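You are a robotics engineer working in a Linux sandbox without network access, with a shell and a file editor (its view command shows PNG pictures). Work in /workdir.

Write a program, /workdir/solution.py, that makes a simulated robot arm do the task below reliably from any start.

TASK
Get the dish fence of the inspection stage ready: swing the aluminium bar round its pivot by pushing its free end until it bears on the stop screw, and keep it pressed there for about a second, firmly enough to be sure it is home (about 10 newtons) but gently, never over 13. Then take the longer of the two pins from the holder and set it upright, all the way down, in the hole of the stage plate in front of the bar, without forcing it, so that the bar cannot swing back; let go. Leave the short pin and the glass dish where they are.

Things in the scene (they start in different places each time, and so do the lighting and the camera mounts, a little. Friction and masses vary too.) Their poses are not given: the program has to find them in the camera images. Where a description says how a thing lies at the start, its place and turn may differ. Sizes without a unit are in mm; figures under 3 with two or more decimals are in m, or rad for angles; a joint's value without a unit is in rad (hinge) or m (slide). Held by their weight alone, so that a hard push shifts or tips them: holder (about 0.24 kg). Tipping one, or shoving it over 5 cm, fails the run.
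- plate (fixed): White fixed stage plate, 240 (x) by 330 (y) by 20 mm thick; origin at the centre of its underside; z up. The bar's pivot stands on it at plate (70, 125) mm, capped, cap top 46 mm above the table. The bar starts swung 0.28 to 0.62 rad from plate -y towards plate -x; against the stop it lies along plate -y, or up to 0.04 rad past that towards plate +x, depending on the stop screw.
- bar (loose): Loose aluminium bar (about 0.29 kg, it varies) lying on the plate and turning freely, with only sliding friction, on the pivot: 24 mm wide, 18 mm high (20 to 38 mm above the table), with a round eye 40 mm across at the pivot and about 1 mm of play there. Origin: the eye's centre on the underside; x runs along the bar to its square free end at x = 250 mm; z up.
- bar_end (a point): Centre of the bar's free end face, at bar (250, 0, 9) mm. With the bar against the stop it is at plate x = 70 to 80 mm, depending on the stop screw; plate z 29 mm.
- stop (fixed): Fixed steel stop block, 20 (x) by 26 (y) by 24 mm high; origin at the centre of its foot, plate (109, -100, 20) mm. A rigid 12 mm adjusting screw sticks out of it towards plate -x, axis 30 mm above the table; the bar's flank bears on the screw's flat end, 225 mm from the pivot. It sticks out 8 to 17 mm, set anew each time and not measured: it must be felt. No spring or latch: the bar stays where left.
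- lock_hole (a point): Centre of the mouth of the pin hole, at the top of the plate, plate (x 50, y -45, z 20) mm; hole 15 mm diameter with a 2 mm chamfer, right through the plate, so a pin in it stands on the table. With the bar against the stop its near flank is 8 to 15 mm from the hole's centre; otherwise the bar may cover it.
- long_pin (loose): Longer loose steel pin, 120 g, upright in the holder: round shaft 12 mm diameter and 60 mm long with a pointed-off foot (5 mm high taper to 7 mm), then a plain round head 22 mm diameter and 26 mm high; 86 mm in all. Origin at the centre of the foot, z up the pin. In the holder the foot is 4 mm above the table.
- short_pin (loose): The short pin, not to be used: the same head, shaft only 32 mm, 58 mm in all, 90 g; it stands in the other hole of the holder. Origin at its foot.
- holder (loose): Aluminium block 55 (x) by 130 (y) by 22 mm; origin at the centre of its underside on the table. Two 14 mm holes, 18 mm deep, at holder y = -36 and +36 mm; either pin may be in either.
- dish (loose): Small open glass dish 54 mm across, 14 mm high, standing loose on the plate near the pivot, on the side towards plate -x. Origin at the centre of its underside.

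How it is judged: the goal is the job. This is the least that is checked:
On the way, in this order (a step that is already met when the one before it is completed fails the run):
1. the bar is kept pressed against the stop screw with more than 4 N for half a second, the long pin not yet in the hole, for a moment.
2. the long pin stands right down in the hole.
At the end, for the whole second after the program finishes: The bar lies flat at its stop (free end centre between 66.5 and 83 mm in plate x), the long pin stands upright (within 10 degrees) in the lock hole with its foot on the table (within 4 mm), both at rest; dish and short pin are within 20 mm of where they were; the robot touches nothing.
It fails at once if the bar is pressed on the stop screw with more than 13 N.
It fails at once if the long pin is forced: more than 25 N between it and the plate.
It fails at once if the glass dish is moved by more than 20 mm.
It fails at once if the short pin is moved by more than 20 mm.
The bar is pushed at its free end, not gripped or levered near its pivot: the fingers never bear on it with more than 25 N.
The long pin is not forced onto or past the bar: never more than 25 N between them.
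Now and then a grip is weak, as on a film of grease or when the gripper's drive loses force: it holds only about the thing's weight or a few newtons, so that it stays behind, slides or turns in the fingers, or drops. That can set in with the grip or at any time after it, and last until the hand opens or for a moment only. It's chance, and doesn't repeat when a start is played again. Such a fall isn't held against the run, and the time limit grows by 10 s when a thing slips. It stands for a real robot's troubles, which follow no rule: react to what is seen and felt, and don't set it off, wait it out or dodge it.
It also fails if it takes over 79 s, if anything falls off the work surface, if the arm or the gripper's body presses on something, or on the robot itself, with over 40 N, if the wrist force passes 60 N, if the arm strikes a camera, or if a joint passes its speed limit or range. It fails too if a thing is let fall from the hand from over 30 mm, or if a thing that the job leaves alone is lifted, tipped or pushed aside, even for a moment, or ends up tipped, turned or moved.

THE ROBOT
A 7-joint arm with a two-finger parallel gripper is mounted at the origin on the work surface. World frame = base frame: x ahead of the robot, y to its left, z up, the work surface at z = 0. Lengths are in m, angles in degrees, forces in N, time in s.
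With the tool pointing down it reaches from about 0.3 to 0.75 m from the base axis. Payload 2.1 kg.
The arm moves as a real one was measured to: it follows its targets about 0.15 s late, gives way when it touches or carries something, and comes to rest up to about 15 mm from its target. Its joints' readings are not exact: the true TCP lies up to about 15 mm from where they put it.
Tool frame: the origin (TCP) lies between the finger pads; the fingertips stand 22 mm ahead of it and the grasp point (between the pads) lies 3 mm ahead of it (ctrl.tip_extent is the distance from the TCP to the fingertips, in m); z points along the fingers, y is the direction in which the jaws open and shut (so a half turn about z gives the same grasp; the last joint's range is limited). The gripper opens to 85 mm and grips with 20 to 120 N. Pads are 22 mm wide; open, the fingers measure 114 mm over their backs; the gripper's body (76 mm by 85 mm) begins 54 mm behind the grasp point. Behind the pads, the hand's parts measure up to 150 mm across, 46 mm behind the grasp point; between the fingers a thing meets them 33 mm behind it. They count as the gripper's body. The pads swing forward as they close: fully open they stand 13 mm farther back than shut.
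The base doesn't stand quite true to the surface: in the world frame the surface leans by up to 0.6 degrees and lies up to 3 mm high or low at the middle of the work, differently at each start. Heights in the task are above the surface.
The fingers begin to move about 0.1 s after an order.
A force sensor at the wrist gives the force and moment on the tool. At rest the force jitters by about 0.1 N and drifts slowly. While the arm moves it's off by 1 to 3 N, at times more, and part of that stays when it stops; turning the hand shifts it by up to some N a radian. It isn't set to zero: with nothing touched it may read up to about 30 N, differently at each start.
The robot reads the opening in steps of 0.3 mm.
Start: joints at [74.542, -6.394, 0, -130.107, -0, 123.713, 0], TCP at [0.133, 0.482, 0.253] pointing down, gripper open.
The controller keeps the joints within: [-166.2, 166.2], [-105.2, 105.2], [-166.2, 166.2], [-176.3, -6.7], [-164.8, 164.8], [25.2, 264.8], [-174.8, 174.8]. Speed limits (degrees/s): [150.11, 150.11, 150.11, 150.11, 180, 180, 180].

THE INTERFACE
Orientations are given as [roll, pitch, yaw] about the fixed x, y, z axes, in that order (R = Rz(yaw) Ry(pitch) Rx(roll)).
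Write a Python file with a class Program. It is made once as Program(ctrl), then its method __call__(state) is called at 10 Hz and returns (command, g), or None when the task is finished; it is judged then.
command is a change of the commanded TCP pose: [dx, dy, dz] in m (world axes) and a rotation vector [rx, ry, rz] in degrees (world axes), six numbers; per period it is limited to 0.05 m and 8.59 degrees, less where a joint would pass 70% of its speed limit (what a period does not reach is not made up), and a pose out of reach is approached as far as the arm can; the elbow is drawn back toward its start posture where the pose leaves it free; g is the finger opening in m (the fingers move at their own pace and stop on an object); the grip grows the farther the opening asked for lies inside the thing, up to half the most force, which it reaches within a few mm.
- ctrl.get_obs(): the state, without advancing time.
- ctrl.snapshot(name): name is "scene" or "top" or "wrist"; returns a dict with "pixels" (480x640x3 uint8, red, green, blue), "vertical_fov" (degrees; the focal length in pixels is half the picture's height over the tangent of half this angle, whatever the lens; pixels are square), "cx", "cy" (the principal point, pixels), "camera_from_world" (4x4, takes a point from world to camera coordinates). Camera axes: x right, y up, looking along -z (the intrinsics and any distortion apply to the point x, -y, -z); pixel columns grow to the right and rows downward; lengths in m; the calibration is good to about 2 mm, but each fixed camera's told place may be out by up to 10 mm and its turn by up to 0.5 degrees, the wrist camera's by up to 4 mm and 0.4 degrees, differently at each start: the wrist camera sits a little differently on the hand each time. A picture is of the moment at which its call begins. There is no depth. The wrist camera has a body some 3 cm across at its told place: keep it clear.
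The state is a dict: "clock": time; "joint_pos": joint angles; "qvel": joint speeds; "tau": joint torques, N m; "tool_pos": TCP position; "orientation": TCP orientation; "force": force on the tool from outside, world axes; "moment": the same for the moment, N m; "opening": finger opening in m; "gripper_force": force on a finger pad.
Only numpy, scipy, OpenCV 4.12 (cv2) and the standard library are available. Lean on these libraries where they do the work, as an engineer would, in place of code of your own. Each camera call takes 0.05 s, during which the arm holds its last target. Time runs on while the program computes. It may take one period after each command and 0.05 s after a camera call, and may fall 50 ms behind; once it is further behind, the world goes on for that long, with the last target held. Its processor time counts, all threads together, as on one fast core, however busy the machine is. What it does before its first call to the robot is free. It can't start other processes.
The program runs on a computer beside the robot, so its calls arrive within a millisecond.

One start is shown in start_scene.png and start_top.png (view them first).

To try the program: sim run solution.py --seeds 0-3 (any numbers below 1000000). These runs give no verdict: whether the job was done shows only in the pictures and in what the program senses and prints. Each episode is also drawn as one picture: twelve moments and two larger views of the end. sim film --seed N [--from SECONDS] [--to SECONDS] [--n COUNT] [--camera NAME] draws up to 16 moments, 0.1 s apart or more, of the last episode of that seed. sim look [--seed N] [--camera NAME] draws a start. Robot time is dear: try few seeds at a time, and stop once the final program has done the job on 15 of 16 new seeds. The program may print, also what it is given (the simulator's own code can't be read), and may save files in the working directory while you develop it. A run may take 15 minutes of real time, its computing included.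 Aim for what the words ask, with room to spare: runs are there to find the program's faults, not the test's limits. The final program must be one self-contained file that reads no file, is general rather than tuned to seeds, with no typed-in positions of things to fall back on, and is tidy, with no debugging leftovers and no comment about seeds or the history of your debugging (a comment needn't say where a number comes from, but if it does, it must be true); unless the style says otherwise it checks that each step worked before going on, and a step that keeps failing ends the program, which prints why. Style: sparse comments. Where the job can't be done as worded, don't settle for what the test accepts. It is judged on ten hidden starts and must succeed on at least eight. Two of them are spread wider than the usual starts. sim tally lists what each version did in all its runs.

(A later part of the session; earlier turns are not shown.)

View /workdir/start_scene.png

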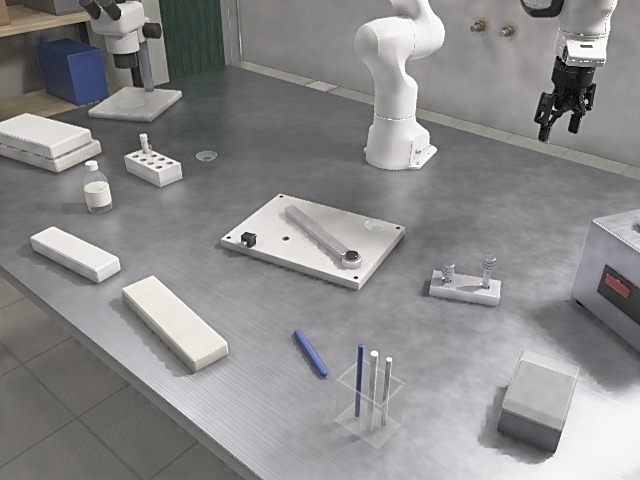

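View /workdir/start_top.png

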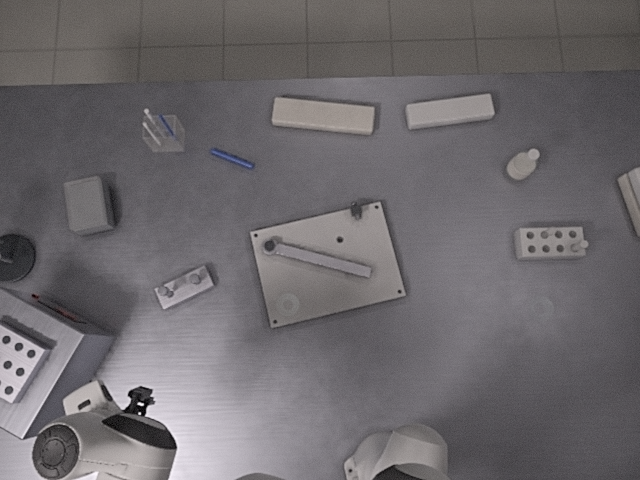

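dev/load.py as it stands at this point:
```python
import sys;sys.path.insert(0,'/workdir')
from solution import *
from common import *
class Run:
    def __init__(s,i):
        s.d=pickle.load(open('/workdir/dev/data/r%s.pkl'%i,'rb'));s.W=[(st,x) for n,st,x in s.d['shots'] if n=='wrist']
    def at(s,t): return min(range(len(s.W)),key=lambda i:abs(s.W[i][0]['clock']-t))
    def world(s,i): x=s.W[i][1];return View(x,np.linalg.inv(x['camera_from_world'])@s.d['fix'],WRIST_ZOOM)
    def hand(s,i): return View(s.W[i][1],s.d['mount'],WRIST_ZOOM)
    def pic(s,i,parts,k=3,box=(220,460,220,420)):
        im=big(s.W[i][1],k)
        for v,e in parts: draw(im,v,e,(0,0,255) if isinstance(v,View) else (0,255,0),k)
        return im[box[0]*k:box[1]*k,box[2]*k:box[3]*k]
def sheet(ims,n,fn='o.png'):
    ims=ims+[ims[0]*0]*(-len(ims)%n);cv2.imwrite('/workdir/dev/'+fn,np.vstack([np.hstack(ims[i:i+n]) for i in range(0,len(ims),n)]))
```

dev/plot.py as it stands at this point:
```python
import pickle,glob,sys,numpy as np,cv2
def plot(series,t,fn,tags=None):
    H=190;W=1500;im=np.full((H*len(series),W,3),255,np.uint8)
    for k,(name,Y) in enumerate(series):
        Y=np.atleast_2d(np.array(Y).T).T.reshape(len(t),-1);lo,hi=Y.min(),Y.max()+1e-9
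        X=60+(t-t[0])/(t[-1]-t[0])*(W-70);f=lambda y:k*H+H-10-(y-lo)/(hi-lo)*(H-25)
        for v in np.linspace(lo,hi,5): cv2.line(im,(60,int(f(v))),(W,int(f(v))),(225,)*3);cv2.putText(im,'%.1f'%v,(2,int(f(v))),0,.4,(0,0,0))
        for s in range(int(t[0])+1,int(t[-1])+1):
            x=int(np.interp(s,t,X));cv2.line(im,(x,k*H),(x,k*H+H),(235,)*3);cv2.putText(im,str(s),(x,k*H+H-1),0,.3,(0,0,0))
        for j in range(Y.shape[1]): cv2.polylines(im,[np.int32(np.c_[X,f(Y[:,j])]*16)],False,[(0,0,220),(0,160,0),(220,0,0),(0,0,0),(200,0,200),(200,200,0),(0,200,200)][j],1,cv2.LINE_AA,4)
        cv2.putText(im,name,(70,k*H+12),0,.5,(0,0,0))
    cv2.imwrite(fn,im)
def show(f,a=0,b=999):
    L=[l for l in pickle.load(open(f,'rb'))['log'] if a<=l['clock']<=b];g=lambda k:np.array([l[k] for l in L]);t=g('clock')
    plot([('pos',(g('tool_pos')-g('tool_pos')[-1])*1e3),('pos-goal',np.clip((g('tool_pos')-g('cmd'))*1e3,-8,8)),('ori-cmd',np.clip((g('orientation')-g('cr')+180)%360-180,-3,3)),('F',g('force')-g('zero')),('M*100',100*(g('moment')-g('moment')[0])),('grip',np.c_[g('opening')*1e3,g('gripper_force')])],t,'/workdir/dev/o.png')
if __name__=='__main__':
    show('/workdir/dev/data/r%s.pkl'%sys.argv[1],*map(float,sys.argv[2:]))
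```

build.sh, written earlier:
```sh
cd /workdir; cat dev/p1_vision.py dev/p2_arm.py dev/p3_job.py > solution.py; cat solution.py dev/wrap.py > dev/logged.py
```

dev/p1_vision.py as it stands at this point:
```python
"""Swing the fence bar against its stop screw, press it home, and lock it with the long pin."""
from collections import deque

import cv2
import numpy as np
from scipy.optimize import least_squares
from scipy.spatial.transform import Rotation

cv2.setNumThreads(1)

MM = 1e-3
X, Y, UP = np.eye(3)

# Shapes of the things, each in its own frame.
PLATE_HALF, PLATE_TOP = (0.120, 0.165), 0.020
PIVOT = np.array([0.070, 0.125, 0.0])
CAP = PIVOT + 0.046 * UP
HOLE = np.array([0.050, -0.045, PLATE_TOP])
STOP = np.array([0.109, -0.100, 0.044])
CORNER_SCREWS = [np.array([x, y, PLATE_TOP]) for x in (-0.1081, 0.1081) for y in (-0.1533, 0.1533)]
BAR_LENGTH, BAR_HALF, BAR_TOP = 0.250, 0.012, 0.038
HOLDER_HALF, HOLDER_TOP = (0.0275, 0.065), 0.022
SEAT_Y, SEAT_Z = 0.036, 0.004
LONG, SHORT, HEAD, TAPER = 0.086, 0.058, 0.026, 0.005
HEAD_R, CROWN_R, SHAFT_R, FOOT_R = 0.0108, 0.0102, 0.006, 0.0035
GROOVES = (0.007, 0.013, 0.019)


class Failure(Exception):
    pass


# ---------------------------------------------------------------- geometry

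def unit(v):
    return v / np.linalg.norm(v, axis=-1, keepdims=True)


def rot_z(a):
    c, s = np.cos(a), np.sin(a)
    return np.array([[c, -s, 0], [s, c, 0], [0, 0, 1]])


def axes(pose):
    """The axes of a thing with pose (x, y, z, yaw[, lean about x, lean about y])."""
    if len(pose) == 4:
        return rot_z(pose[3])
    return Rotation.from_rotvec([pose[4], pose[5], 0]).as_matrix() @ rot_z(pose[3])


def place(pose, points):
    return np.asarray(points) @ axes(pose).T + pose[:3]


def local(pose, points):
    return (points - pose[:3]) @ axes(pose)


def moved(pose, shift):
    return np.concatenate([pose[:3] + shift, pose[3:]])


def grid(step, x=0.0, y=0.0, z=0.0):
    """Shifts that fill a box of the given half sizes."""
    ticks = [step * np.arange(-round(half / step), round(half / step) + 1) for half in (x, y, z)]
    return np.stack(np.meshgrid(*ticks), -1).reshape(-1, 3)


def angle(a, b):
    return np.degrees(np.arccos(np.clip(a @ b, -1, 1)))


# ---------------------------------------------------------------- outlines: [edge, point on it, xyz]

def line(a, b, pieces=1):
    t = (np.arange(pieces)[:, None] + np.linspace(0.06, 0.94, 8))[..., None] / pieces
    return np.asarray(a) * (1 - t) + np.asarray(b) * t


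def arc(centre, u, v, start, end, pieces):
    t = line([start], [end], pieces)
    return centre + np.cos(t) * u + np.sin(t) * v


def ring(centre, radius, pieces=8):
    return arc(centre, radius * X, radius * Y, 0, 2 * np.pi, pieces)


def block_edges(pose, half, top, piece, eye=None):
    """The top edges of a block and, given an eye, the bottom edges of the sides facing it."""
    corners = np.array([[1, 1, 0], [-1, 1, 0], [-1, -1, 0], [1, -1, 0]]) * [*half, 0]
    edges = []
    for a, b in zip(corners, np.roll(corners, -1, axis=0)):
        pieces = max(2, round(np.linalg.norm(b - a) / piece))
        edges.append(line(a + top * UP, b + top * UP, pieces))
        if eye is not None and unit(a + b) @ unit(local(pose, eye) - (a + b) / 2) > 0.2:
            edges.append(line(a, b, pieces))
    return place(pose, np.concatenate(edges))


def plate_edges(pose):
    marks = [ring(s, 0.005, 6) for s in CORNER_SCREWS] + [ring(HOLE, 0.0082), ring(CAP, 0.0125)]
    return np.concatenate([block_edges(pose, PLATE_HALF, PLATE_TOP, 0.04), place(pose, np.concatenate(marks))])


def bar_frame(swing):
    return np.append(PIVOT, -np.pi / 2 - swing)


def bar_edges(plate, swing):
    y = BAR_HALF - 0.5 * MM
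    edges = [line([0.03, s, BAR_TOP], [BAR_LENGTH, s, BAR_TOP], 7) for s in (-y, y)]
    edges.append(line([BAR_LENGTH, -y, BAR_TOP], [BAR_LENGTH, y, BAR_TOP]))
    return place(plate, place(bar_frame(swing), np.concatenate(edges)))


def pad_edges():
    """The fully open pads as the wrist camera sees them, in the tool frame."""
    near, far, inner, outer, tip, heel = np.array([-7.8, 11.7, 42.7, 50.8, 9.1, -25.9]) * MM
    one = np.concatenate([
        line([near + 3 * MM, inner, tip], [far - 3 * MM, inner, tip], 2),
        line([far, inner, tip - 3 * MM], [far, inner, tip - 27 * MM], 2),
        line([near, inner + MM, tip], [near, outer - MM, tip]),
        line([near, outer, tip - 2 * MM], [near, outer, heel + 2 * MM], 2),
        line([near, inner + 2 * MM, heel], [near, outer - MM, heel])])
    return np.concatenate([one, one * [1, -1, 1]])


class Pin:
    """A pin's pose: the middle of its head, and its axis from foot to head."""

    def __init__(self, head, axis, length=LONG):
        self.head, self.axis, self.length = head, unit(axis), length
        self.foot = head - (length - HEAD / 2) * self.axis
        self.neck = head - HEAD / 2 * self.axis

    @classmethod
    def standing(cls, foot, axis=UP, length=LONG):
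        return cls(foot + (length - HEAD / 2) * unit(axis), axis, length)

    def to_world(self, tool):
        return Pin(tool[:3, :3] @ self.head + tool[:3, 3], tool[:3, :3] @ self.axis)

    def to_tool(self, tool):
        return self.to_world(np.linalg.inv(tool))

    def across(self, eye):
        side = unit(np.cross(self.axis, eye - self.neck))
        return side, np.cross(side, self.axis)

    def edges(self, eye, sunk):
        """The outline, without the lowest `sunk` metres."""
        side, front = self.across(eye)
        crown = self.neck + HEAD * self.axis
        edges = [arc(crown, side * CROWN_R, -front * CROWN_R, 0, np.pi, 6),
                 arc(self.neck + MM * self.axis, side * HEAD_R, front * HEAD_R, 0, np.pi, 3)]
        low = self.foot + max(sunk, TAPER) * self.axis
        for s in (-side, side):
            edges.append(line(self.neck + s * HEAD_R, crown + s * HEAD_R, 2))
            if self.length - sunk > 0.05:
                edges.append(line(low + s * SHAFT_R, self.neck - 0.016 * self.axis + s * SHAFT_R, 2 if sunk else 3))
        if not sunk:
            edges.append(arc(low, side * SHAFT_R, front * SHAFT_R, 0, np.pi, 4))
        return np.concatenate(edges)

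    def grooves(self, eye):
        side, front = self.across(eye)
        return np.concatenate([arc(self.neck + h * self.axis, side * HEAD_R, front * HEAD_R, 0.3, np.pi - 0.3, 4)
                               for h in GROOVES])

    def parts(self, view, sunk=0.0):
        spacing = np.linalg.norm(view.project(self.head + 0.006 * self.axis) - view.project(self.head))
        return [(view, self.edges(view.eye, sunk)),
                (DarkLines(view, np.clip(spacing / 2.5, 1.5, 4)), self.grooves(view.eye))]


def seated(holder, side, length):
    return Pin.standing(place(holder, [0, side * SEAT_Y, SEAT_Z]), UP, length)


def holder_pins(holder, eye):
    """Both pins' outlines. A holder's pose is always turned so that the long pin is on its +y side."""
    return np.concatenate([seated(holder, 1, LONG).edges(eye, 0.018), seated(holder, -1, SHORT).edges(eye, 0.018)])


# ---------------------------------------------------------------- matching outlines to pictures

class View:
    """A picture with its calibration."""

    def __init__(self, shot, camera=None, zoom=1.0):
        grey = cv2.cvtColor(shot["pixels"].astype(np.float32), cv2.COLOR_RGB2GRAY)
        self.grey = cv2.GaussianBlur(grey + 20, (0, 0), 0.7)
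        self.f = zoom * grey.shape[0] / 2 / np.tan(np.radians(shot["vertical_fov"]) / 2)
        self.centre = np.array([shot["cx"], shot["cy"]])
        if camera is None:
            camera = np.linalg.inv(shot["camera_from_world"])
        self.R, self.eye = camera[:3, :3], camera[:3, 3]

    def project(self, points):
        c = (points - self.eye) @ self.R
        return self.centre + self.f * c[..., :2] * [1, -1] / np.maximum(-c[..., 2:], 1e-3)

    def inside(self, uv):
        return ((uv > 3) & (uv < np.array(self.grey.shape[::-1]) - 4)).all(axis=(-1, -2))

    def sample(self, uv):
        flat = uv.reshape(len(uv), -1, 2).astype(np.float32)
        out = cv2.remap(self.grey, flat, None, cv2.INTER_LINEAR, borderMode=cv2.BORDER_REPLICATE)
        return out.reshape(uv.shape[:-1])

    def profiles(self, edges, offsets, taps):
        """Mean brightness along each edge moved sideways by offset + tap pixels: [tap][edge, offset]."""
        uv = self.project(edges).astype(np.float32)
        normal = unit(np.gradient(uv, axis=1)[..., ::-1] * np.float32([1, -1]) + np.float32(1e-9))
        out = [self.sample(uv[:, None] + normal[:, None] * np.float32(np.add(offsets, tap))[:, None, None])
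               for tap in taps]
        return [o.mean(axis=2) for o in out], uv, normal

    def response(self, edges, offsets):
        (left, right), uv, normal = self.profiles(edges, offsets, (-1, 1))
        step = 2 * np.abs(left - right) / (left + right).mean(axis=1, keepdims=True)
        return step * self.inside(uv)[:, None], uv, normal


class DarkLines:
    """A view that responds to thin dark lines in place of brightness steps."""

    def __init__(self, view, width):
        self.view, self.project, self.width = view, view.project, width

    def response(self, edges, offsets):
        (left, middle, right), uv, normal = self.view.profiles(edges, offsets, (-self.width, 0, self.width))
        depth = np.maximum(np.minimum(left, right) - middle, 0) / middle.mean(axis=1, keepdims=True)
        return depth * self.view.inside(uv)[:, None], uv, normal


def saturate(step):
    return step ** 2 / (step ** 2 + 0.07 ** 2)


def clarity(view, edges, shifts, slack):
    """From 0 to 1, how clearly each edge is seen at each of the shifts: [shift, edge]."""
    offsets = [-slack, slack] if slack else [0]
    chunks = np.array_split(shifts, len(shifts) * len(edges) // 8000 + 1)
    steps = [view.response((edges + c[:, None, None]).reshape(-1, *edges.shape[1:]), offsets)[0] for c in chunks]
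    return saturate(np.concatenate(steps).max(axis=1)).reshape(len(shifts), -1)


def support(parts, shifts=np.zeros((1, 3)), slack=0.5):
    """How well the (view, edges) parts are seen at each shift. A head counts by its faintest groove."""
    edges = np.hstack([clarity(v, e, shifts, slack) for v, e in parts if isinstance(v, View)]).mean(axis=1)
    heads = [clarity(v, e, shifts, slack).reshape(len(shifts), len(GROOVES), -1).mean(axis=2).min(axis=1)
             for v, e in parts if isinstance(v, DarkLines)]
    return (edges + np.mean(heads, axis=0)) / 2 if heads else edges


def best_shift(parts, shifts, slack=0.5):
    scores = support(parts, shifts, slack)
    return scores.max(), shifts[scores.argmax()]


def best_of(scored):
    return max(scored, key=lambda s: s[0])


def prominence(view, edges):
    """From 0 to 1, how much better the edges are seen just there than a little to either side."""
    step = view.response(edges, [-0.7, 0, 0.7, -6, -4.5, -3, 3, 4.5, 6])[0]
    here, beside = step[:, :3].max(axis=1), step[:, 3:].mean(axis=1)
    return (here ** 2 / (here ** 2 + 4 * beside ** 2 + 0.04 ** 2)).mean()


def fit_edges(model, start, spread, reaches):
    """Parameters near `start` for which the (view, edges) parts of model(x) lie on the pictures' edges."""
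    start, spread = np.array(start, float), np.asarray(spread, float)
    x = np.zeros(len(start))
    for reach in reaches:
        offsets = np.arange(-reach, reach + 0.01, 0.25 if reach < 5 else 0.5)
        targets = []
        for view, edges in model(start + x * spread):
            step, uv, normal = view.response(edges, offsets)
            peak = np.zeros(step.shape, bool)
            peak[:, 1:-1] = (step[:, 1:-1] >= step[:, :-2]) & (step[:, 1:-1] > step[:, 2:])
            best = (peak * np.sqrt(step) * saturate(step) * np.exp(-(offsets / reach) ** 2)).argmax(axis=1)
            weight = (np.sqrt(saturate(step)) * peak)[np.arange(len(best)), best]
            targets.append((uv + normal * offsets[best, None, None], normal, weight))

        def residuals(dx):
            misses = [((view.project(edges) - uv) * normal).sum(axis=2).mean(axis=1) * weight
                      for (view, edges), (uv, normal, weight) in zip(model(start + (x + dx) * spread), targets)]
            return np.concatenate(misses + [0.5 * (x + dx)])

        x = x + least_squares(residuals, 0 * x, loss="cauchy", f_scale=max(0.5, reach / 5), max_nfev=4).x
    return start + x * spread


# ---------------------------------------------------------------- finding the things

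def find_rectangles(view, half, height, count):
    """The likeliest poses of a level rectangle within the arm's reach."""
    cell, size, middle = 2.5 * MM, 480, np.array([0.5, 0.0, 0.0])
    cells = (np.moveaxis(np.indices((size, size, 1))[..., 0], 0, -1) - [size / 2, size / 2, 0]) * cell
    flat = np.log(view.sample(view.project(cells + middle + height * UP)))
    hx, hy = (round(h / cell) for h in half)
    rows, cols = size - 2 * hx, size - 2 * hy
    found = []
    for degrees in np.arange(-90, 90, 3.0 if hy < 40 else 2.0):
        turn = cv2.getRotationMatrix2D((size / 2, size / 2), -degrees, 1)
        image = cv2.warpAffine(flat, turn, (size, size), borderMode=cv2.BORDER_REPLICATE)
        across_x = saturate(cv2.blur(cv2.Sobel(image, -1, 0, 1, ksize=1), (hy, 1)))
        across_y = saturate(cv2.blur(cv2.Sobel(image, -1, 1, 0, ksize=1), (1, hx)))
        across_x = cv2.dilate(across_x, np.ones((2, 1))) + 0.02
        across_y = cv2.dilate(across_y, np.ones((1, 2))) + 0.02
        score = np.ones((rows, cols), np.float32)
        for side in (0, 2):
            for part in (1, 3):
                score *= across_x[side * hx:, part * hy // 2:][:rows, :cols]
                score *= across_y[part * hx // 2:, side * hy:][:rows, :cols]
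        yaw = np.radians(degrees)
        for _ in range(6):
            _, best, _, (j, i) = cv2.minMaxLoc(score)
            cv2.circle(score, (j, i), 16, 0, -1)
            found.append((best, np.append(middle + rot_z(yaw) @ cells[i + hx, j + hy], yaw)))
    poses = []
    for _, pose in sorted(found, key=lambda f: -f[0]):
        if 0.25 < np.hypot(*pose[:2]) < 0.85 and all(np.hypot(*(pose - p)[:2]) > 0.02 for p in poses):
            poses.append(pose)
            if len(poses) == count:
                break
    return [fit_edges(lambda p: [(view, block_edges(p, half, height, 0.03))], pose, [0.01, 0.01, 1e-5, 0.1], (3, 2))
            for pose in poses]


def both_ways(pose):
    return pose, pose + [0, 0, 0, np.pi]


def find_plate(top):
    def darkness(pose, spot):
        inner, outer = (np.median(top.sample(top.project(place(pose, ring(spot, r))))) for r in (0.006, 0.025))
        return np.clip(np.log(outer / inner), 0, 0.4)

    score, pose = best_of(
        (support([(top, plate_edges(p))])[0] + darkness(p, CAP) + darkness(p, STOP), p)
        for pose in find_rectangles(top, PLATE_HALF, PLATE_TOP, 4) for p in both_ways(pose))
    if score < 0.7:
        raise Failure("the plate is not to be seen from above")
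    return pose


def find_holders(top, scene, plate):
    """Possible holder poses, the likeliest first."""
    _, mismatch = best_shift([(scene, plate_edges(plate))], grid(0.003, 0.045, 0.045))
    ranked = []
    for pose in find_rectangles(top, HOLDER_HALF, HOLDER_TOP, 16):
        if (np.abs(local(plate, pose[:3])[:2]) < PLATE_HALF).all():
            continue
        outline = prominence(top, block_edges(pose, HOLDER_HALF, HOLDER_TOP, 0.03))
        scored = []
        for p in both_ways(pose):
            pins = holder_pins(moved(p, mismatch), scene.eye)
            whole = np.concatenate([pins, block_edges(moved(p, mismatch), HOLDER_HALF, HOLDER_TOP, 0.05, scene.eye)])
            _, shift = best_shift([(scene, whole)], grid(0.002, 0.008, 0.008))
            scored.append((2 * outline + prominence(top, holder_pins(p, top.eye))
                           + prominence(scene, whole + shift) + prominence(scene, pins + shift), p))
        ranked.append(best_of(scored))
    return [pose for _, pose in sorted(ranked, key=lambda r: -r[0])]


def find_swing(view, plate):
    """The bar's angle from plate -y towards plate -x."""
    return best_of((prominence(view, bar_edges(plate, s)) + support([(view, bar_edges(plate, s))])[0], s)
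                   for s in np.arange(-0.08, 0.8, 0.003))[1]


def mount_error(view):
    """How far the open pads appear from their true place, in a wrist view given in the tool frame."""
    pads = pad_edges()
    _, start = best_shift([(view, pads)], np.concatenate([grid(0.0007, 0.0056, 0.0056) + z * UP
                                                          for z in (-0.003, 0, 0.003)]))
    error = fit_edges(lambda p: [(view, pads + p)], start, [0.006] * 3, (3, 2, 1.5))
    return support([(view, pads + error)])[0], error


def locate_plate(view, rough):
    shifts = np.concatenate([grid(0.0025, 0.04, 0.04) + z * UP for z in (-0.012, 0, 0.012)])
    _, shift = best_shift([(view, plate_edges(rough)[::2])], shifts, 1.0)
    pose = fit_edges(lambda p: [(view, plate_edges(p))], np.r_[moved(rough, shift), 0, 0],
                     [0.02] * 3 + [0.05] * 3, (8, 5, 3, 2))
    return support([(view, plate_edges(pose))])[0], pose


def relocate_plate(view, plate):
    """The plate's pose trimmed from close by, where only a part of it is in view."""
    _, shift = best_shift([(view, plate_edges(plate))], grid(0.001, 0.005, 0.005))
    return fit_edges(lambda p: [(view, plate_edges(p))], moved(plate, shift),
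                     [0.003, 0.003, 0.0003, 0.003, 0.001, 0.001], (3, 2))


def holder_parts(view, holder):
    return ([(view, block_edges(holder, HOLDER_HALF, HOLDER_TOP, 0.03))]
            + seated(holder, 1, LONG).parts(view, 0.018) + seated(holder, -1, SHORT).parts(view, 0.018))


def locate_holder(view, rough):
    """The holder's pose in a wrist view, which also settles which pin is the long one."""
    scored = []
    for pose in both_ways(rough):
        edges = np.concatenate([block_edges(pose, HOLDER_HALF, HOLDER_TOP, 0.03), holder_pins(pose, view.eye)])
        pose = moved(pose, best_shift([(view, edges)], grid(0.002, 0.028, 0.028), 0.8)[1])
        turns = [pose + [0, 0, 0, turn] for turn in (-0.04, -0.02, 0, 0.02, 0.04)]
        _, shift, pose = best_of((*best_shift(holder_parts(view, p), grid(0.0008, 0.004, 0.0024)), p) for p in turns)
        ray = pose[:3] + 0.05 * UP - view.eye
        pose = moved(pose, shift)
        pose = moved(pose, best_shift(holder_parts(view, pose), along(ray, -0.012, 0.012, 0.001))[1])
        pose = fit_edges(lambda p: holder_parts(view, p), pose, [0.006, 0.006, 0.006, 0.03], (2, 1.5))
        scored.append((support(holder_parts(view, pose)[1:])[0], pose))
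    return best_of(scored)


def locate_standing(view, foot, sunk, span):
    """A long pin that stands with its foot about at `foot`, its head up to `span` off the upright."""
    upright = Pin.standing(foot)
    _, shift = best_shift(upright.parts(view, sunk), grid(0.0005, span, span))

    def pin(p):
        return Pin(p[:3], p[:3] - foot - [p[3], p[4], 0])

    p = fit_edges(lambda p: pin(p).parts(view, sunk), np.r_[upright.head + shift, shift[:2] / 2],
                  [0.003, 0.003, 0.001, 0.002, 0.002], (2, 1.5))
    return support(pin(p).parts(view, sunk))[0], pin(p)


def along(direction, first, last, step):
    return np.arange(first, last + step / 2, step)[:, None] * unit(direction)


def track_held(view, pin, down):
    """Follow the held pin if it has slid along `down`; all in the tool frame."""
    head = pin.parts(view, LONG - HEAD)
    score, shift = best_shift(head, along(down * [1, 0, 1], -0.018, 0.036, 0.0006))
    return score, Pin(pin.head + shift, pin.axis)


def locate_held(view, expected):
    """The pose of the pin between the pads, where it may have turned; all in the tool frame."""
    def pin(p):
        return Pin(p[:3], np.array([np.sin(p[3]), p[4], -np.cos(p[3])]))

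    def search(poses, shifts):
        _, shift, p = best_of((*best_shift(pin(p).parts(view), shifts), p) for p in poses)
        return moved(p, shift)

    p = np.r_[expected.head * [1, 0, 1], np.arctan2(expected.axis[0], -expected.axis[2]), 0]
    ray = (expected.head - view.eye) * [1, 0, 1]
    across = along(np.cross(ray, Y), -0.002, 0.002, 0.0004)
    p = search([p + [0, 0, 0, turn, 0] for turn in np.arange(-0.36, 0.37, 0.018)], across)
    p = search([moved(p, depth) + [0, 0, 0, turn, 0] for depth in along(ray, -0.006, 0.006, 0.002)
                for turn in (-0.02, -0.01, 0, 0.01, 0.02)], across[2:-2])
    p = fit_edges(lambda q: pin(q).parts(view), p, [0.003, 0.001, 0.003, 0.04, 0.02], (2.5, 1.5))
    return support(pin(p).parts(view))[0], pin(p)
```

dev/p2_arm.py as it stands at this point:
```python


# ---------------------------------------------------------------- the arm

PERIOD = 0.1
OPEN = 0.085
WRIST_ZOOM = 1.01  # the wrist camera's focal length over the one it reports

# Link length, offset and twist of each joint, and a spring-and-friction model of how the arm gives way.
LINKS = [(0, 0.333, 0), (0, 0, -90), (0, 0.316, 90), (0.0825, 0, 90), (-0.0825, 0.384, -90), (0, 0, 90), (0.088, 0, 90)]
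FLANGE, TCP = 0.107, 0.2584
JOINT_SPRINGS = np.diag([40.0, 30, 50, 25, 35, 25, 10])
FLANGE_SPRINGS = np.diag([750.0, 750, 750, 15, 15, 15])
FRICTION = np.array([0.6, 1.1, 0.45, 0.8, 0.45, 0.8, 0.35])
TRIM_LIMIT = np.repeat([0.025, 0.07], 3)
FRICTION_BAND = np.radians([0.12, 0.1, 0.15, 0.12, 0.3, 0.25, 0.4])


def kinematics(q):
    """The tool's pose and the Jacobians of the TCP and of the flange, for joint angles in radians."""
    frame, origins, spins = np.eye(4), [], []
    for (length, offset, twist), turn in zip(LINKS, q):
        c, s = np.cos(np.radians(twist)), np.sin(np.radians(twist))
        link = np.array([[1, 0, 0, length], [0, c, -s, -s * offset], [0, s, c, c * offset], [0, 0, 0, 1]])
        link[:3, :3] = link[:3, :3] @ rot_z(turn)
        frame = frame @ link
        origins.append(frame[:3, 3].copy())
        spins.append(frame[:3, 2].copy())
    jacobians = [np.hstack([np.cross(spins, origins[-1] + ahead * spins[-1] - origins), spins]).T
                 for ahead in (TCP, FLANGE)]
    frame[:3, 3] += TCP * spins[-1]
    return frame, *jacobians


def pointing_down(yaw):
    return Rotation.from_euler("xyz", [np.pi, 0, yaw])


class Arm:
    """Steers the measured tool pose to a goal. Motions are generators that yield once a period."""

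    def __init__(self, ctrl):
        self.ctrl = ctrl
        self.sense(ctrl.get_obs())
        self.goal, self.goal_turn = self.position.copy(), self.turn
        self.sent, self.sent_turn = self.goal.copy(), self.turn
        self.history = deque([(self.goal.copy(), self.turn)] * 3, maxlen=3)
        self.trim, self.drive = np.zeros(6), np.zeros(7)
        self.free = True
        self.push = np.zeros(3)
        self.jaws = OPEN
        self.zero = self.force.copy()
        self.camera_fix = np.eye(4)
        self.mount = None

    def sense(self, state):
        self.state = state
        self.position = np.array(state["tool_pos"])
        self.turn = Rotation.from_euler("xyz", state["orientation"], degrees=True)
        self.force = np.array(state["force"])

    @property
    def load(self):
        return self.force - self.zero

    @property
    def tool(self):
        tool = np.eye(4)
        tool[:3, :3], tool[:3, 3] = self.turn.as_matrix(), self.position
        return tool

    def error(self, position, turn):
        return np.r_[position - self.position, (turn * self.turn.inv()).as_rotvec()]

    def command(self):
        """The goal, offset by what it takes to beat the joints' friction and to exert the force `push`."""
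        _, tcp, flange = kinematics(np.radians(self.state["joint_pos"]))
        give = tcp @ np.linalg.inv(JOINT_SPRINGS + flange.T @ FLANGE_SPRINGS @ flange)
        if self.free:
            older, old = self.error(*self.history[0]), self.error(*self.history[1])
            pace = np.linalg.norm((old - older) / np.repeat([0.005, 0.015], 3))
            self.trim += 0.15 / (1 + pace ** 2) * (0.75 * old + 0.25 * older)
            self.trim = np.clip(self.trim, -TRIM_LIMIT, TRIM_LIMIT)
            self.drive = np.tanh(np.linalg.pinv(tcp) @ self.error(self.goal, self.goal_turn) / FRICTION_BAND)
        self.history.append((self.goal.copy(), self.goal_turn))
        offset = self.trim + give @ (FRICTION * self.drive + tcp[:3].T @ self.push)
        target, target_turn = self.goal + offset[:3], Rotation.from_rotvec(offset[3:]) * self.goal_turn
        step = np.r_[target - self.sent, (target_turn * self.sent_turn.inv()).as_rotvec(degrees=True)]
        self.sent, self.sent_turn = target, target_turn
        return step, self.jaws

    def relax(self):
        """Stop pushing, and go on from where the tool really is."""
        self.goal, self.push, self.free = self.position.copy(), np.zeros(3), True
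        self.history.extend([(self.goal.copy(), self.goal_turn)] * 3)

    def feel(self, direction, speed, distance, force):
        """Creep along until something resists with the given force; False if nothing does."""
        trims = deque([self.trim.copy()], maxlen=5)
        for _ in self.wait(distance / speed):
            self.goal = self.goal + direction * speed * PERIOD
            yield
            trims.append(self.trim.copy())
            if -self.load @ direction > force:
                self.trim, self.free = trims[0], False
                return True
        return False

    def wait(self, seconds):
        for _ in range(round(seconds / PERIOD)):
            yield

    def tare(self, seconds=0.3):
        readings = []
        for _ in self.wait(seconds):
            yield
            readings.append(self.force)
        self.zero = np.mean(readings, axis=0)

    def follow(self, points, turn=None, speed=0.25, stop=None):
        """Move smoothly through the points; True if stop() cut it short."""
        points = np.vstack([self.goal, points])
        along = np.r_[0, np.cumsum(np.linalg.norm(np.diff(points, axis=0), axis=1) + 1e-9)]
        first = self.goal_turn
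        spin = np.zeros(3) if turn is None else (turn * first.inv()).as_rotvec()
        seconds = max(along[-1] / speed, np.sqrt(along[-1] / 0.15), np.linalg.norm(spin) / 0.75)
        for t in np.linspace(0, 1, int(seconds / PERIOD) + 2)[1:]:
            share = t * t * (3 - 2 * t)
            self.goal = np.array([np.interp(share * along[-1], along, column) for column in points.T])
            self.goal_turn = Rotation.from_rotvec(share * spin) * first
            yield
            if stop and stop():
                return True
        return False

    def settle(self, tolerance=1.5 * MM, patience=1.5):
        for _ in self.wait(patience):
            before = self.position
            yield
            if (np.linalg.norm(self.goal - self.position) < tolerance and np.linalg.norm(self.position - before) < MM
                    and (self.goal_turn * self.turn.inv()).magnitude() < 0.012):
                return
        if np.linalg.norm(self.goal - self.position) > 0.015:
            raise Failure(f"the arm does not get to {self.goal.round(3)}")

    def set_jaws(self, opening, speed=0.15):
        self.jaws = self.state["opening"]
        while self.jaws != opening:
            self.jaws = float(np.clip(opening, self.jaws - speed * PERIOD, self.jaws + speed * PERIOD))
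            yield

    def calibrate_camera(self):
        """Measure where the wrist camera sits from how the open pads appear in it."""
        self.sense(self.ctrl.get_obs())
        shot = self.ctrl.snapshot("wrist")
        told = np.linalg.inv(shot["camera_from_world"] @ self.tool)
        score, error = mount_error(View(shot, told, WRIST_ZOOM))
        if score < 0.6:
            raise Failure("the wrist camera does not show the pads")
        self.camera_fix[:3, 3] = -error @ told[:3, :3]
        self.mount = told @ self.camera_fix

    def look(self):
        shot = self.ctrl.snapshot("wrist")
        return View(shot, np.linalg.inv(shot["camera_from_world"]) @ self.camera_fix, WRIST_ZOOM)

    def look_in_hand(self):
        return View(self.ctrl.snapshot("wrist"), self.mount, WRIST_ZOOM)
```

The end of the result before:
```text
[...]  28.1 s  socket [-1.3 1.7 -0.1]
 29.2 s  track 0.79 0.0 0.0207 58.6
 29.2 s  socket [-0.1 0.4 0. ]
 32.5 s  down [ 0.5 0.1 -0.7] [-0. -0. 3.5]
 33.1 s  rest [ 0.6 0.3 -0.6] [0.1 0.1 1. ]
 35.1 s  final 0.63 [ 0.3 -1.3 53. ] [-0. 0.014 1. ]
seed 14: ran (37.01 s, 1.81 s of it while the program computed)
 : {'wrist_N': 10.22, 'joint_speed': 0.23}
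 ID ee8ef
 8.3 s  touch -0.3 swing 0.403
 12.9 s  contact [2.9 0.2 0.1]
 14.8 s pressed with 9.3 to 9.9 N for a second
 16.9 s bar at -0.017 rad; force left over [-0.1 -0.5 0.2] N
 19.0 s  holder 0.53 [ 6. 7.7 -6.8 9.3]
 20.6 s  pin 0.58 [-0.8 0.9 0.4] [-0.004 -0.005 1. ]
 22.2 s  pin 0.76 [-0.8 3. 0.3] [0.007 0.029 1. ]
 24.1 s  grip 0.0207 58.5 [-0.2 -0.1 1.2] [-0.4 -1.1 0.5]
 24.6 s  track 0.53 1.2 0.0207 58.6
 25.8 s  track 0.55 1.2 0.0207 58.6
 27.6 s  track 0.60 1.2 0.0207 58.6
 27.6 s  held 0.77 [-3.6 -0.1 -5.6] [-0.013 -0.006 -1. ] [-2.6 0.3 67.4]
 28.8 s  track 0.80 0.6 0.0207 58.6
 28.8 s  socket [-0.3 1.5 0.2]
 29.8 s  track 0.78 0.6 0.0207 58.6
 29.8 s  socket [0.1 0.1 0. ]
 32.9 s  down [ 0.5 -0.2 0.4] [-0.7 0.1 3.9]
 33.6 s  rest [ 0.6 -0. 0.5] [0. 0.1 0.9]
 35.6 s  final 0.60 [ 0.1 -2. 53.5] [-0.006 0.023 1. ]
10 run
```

```bash
cd /workdir/dev; python3 - <<'E'
s=open('p1_vision.py').read()
a=s.index('def locate_standing')
s=s[:a]+'''def fit_pin(view, guesses, shifts, sunk=0.0, depth=0.003):
    """The best of the guesses at any of the shifts, then refined."""
    _, shift, guess = best_of((*best_shift(g.parts(view, sunk), shifts), g) for g in guesses)
    sideways = np.array(guess.across(view.eye))

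    def pin(p):
        return Pin(p[:3], guess.axis + p[3:] @ sideways)

    p = fit_edges(lambda q: pin(q).parts(view, sunk), np.r_[guess.head + shift, 0, 0],
                  [0.003, 0.003, depth, 0.015, 0.015], (2.5, 1.5))
    return support(pin(p).parts(view, sunk))[0], pin(p)


def across_ray(view, pin, along_pin, sideways):
    """Shifts of a pin at right angles to the line of sight."""
    side = pin.across(view.eye)[0]
    return grid(0.0005, along_pin, sideways)[:, :2] @ [unit(np.cross(pin.head - view.eye, side)), side]


def refine_pin(view, pin, sunk=0.0):
    """From close by, the pin's size in the picture also tells how far off it is."""
    guesses = [Pin(pin.head + s, pin.axis) for s in along(pin.head - view.eye, -0.008, 0.008, 0.002)]
    return fit_pin(view, guesses, across_ray(view, pin, 0.002, 0.003), sunk)


def locate_standing(view, foot, lean):
    """The long pin in a hole, leaning any way by up to `lean`."""
    guesses = [Pin.standing(foot - 0.011 * tilt, UP + tilt) for tilt in grid(0.055, lean, lean)
               if np.linalg.norm(tilt) < lean + 0.03]
    return fit_pin(view, guesses, grid(0.0007, 0.0028, 0.0028), SUNK, 0.001)


def track_held(view, pin, down):
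    """How far the held pin has slid along `down`; all in the tool frame."""
    shifts = along(down * [1, 0, 1], -0.018, 0.036, 0.0006)
    scores = support(pin.parts(view, LONG - HEAD), shifts)
    best = np.argmax(scores + 0.05 * (np.linalg.norm(shifts, axis=1) < MM))
    return scores[best], shifts[best]


def locate_held(view, pin):
    """The pose of the pin between the pads, where it may have turned; all in the tool frame."""
    def turned(p, span, step):
        return [Pin(p.head, Rotation.from_rotvec(t * Y).apply(p.axis)) for t in np.arange(-span, span + 1e-6, step)]

    pin = Pin(pin.head * [1, 0, 1], pin.axis * [1, 0, 1])
    _, pin = fit_pin(view, turned(pin, 0.9, 0.018), across_ray(view, pin, 0.003, 0))
    guesses = [Pin(p.head + s, p.axis) for p in turned(pin, 0.02, 0.01)
               for s in along(pin.head - view.eye, -0.006, 0.006, 0.002)]
    return fit_pin(view, guesses, across_ray(view, pin, 0.0005, 0))


class Terrain:
    """The heights of the known things, for working out how a dropped pin lies and how to get at it."""

    def __init__(self, plate, holder):
        self.plate, self.holder = plate, holder
        self.blocks = [(plate, (0, 0), PLATE_HALF, PLATE_TOP), (plate, (0.073, 0), (0.014, 0.125), BAR_TOP),
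                       (plate, CAP[:2], (0.02, 0.02), CAP[2]), (plate, STOP[:2], (0.01, 0.013), STOP[2]),
                       (holder, (0, 0), HOLDER_HALF, HOLDER_TOP),
                       (holder, (0, -SEAT_Y), (HEAD_R, HEAD_R), SEAT_Z + SHORT)]

    def height(self, points):
        weights = [np.linalg.norm(points[:, :2] - pose[:2], axis=1) ** 2 for pose in (self.holder, self.plate)]
        table = (weights[0] * self.plate[2] + weights[1] * self.holder[2]) / sum(weights)
        tops = [top * (np.abs(local(pose, points)[:, :2] - middle) < half).all(axis=1)
                for pose, middle, half, top in self.blocks]
        return table + np.max(tops, axis=0)

    def lay(self, head, heading):
        """The pin at rest with its head above `head` and its foot towards `heading`."""
        level = rot_z(heading) @ X
        stations = np.arange(-HEAD / 2, LONG - HEAD / 2 - TAPER, 0.002)
        floor = self.height(head + stations[:, None] * level) + np.where(stations < HEAD / 2, HEAD_R, SHAFT_R)
        slopes = np.arange(-0.7, 0.7, 0.01)
        heights = (floor - slopes[:, None] * stations).max(axis=1)
        best = np.argmin(heights + slopes * BALANCE)
        return Pin(np.r_[head[:2], heights[best]], -level - slopes[best] * UP)


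def find_lying(view, terrain):
    """The dropped pin: three dark lines side by side mark places to try its outline."""
    size, level = 560, terrain.plate[2] + 0.03
    ahead = -view.R[:, 2]
    middle = view.eye + ahead * (level - view.eye[2]) / ahead[2]
    cells = floor_cells(size, MM)
    uv = view.project(cells + middle)
    flat = np.log(view.sample(uv))
    marks = []
    for degrees in np.arange(0, 180, 7.5):
        image = cv2.blur(turn_image(flat, degrees), (9, 1))
        dark = np.minimum(np.roll(image, 2, 0), np.roll(image, -2, 0)) - image
        dark = cv2.dilate(dark, np.ones((2, 1)))
        score = np.minimum(dark, np.minimum(np.roll(dark, 6, 0), np.roll(dark, -6, 0)))
        yaw = np.radians(degrees)
        marks += [(s, np.append(middle + rot_z(yaw) @ cells[i, j], yaw)) for s, i, j in peaks(score, 3, 14)]
    found = []
    for mark in distinct(marks, 5):
        ray = mark[:3] - view.eye
        guesses = []
        for heading in mark[3] + np.add.outer([0, np.pi], np.arange(-0.2, 0.21, 0.04)).ravel():
            pin = terrain.lay(mark[:3], heading)
            for _ in range(2):
                top = HEAD_R * pin.across(view.eye)[1]
                pin = terrain.lay(view.eye + ray * ((pin.head + top)[2] - view.eye[2]) / ray[2] - top, heading)
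            guesses.append(pin)
        found.append(fit_pin(view, guesses, grid(0.001, 0.003, 0.003), depth=0.002))
    return best_of(found)
'''
s=s.replace('''def angle(a, b):''','''def along(direction, first, last, step):
    return np.arange(first, last + step / 2, step)[:, None] * unit(direction)


def wrap(a):
    return (a + np.pi) % (2 * np.pi) - np.pi


def angle(a, b):''')
s=s.replace("GROOVES = (0.007, 0.013, 0.019)\n","GROOVES = (0.007, 0.013, 0.019)\nBALANCE = 0.017  # from the middle of the long pin's head to its centre of mass\nSUNK = 0.018  # how much of a pin a hole hides\n")
s=s.replace("eye, 0.018)","eye, SUNK)").replace("view, 0.018)","view, SUNK)")
a=s.index('def find_rectangles');b=s.index('def both_ways')
s=s[:a]+'''def floor_cells(size, cell):
    """A level square of points, for resampling a picture as if seen from straight above."""
    return (np.moveaxis(np.indices((size, size, 1))[..., 0], 0, -1) - [size / 2, size / 2, 0]) * cell


def turn_image(image, degrees):
    turn = cv2.getRotationMatrix2D((len(image) / 2, len(image) / 2), -degrees, 1)
    return cv2.warpAffine(image, turn, image.shape, borderMode=cv2.BORDER_REPLICATE)


def peaks(score, count, radius):
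    for _ in range(count):
        _, best, _, (j, i) = cv2.minMaxLoc(score)
        cv2.circle(score, (j, i), radius, 0, -1)
        yield best, i, j


def distinct(scored, count):
    """The best of the (score, pose) pairs that lie apart from one another."""
    poses = []
    for _, pose in sorted(scored, key=lambda s: -s[0]):
        if len(poses) < count and all(np.hypot(*(pose - p)[:2]) > 0.02 for p in poses):
            poses.append(pose)
    return poses


def find_rectangles(view, half, height, count):
    """The likeliest poses of a level rectangle within the arm's reach."""
    cell, size, middle = 2.5 * MM, 480, 0.5 * X
    cells = floor_cells(size, cell)
    flat = np.log(view.sample(view.project(cells + middle + height * UP)))
    hx, hy = (round(h / cell) for h in half)
    rows, cols = size - 2 * hx, size - 2 * hy
    found = []
    for degrees in np.arange(-90, 90, 3.0 if hy < 40 else 2.0):
        image = turn_image(flat, degrees)
        across_x = saturate(cv2.blur(cv2.Sobel(image, -1, 0, 1, ksize=1), (hy, 1)))
        across_y = saturate(cv2.blur(cv2.Sobel(image, -1, 1, 0, ksize=1), (1, hx)))
        across_x = cv2.dilate(across_x, np.ones((2, 1))) + 0.02
        across_y = cv2.dilate(across_y, np.ones((1, 2))) + 0.02
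        score = np.ones((rows, cols), np.float32)
        for side in (0, 2):
            for part in (1, 3):
                score *= across_x[side * hx:, part * hy // 2:][:rows, :cols]
                score *= across_y[part * hx // 2:, side * hy:][:rows, :cols]
        yaw = np.radians(degrees)
        found += [(s, np.append(middle + rot_z(yaw) @ cells[i + hx, j + hy], yaw)) for s, i, j in peaks(score, 6, 16)]
    found = [f for f in found if 0.25 < np.hypot(*f[1][:2]) < 0.85]
    return [fit_edges(lambda p: [(view, block_edges(p, half, height, 0.03))], pose, [0.01, 0.01, 1e-5, 0.1], (3, 2))
            for pose in distinct(found, count)]


'''+s[b:]
s=s.replace('''        if not sunk:
            edges.append(arc(low, side * SHAFT_R, front * SHAFT_R, 0, np.pi, 4))
''','''        if not sunk:
            end, radius = (low, SHAFT_R) if angle(self.axis, unit(eye - low)) < 30 else (self.foot, FOOT_R)
            edges.append(arc(end, side * radius, front * radius, 0, np.pi, 4))
''')
open('p1_vision.py','w').write(s)

s=open('p2_arm.py').read()
s=s.replace('''def pointing_down(yaw):
    return Rotation.from_euler("xyz", [np.pi, 0, yaw])
''','''def pointing_down(yaw, tilt=0.0):
    """The tool's turn; a tilt swings the fingers towards the camera's side."""
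    return Rotation.from_euler("xyz", [np.pi, tilt, yaw])


def heading(position, turn):
    """The tool's yaw, counted so that going from one to another keeps the last joint within its range."""
    bearing = np.arctan2(position[1], position[0])
    jaw = turn.apply(Y)
    return bearing + wrap(np.arctan2(jaw[0], -jaw[1]) - bearing)


def turning(start, first, end, last):
    """The whole angle, and the turn at each share of the way, between two tool poses."""
    yaw = (heading(end, last) - heading(start, first)) * UP
    rest = (first.inv() * Rotation.from_rotvec(-yaw) * last).as_rotvec()
    return (np.linalg.norm([yaw, rest]),
            lambda share: Rotation.from_rotvec(share * yaw) * first * Rotation.from_rotvec(share * rest))
''')
s=s.replace('''        first = self.goal_turn
        spin = np.zeros(3) if turn is None else (turn * first.inv()).as_rotvec()
        seconds = max(along[-1] / speed, np.sqrt(along[-1] / 0.15), np.linalg.norm(spin) / 0.75)''','''        spin, turn_at = turning(points[0], self.goal_turn, points[-1], self.goal_turn if turn is None else turn)
        seconds = max(along[-1] / speed, np.sqrt(along[-1] / 0.15), spin / 0.8, np.sqrt(spin))''').replace("Rotation.from_rotvec(share * spin) * first","turn_at(share)")
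s=s.replace("along","way").replace("Creep way","Creep along")
s=s.replace('''    def settle(''','''    def can_reach(self, position, turn):
        """Whether the joints stay within their ranges on the straight way to a pose."""
        q = np.radians(self.state["joint_pos"])
        _, turn_at = turning(self.goal, self.goal_turn, position, turn)
        for share in np.minimum(np.arange(1, 36) / 30, 1):
            tool, jacobian, _ = kinematics(q)
            miss = np.r_[self.goal + share * (position - self.goal) - tool[:3, 3],
                         Rotation.from_matrix(turn_at(share).as_matrix() @ tool[:3, :3].T).as_rotvec()]
            inverse = np.linalg.pinv(jacobian, 0.01)
            q = q + inverse @ miss + 0.1 * (np.eye(7) - inverse @ jacobian) @ (self.posture - q)
            q = np.clip(q, *JOINT_RANGES)
        return np.linalg.norm(miss[:3]) < 0.002 and np.linalg.norm(miss[3:]) < 0.01

    def settle(''')
s=s.replace("FLANGE, TCP =","JOINT_RANGES = np.radians([[-163, -102, -163, -173, -162, 28, -172], [163, 102, 163, -25, 162, 260, 172]])\nFLANGE, TCP =")
s=s.replace("        self.jaws = OPEN\n","        self.jaws = OPEN\n        self.posture = np.radians(self.state[\"joint_pos\"])\n")
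open('p2_arm.py','w').write(s)
E
sh build.sh; cat > t11.py <<'E'
from load import *
R=Run('de99d');st=R.W[3][0]
class C:
    def get_obs(s): return st
a=Arm(C());a.posture=np.radians([74.5,-6.4,0,-130,0,123.7,0])
print(pointing_down(0,.7).apply([0,0,1]),pointing_down(0,.7).apply([-1,0,0]))
for tilt in(45,35,25):
  for p in([.4,.35,.03],[.5,.4,.03],[.45,.1,.05],[.6,.1,.05],[.65,-.1,.05]):
    az=np.arctan2(p[1],p[0])
    print(tilt,p,''.join('#' if a.can_reach(np.array(p),pointing_down(az+np.radians(y),np.radians(tilt))) else '.' for y in np.arange(-175,176,5)))
for p in([.5,-.15,.08],[.68,-.05,.08],[.6,.1,.08]): print([a.can_reach(np.array(p),pointing_down(0.2,-np.radians(t))) for t in(45,55,65)])
E
python3 t11.py; python3 plot.py 1af1e 24 30;  python3 - <<'E'
import pickle,numpy as np
for r in('1af1e','6c9b3','68a84'):
    print([(round(l['clock'],1),round(l['gripper_force'])) for l in pickle.load(open(f'/workdir/dev/data/r{r}.pkl','rb'))['log'] if l['clock']>22 and l['gripper_force']>0][:14])
E
```

```text
[-0.64 -0.   -0.76] [-0.76  0.    0.64]
45 [0.4, 0.35, 0.03] .#####################################################################.
45 [0.5, 0.4, 0.03] ###########################.................###########################
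45 [0.45, 0.1, 0.05] .####################################################################..
45 [0.6, 0.1, 0.05] ################################.......###############################.
45 [0.65, -0.1, 0.05] ##########################...................#########################.
35 [0.4, 0.35, 0.03] #######################################################################
35 [0.5, 0.4, 0.03] #######################################################################
35 [0.45, 0.1, 0.05] ######################################################################.
35 [0.6, 0.1, 0.05] #######################################################################
35 [0.65, -0.1, 0.05] ##############################...........##############################
25 [0.4, 0.35, 0.03] #######################################################################
25 [0.5, 0.4, 0.03] #######################################################################
25 [0.45, 0.1, 0.05] #######################################################################
25 [0.6, 0.1, 0.05] #######################################################################
25 [0.65, -0.1, 0.05] #######################################################################
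[np.True_, np.True_, np.False_]
[np.True_, np.True_, np.True_]
[np.True_, np.True_, np.True_]
[(25.8, 23), (25.9, 59), (26.0, 59), (26.1, 12), (26.2, 8), (26.3, 8), (26.4, 8), (26.5, 7), (26.6, 59), (26.7, 59), (26.8, 59), (26.9, 59), (27.0, 59), (27.1, 59)]
[(22.8, 22), (22.9, 58), (23.0, 58), (23.1, 58), (23.2, 58), (23.3, 58), (23.4, 59), (23.5, 59), (23.6, 59), (23.7, 59), (23.8, 59), (23.9, 59), (24.0, 59), (24.1, 59)]
[(23.4, 22), (23.5, 59), (23.6, 59), (23.7, 19), (23.8, 15), (23.9, 15), (24.0, 15), (24.1, 15), (24.2, 15), (24.3, 15), (24.4, 15), (24.5, 15), (24.6, 15), (24.7, 15)]
```

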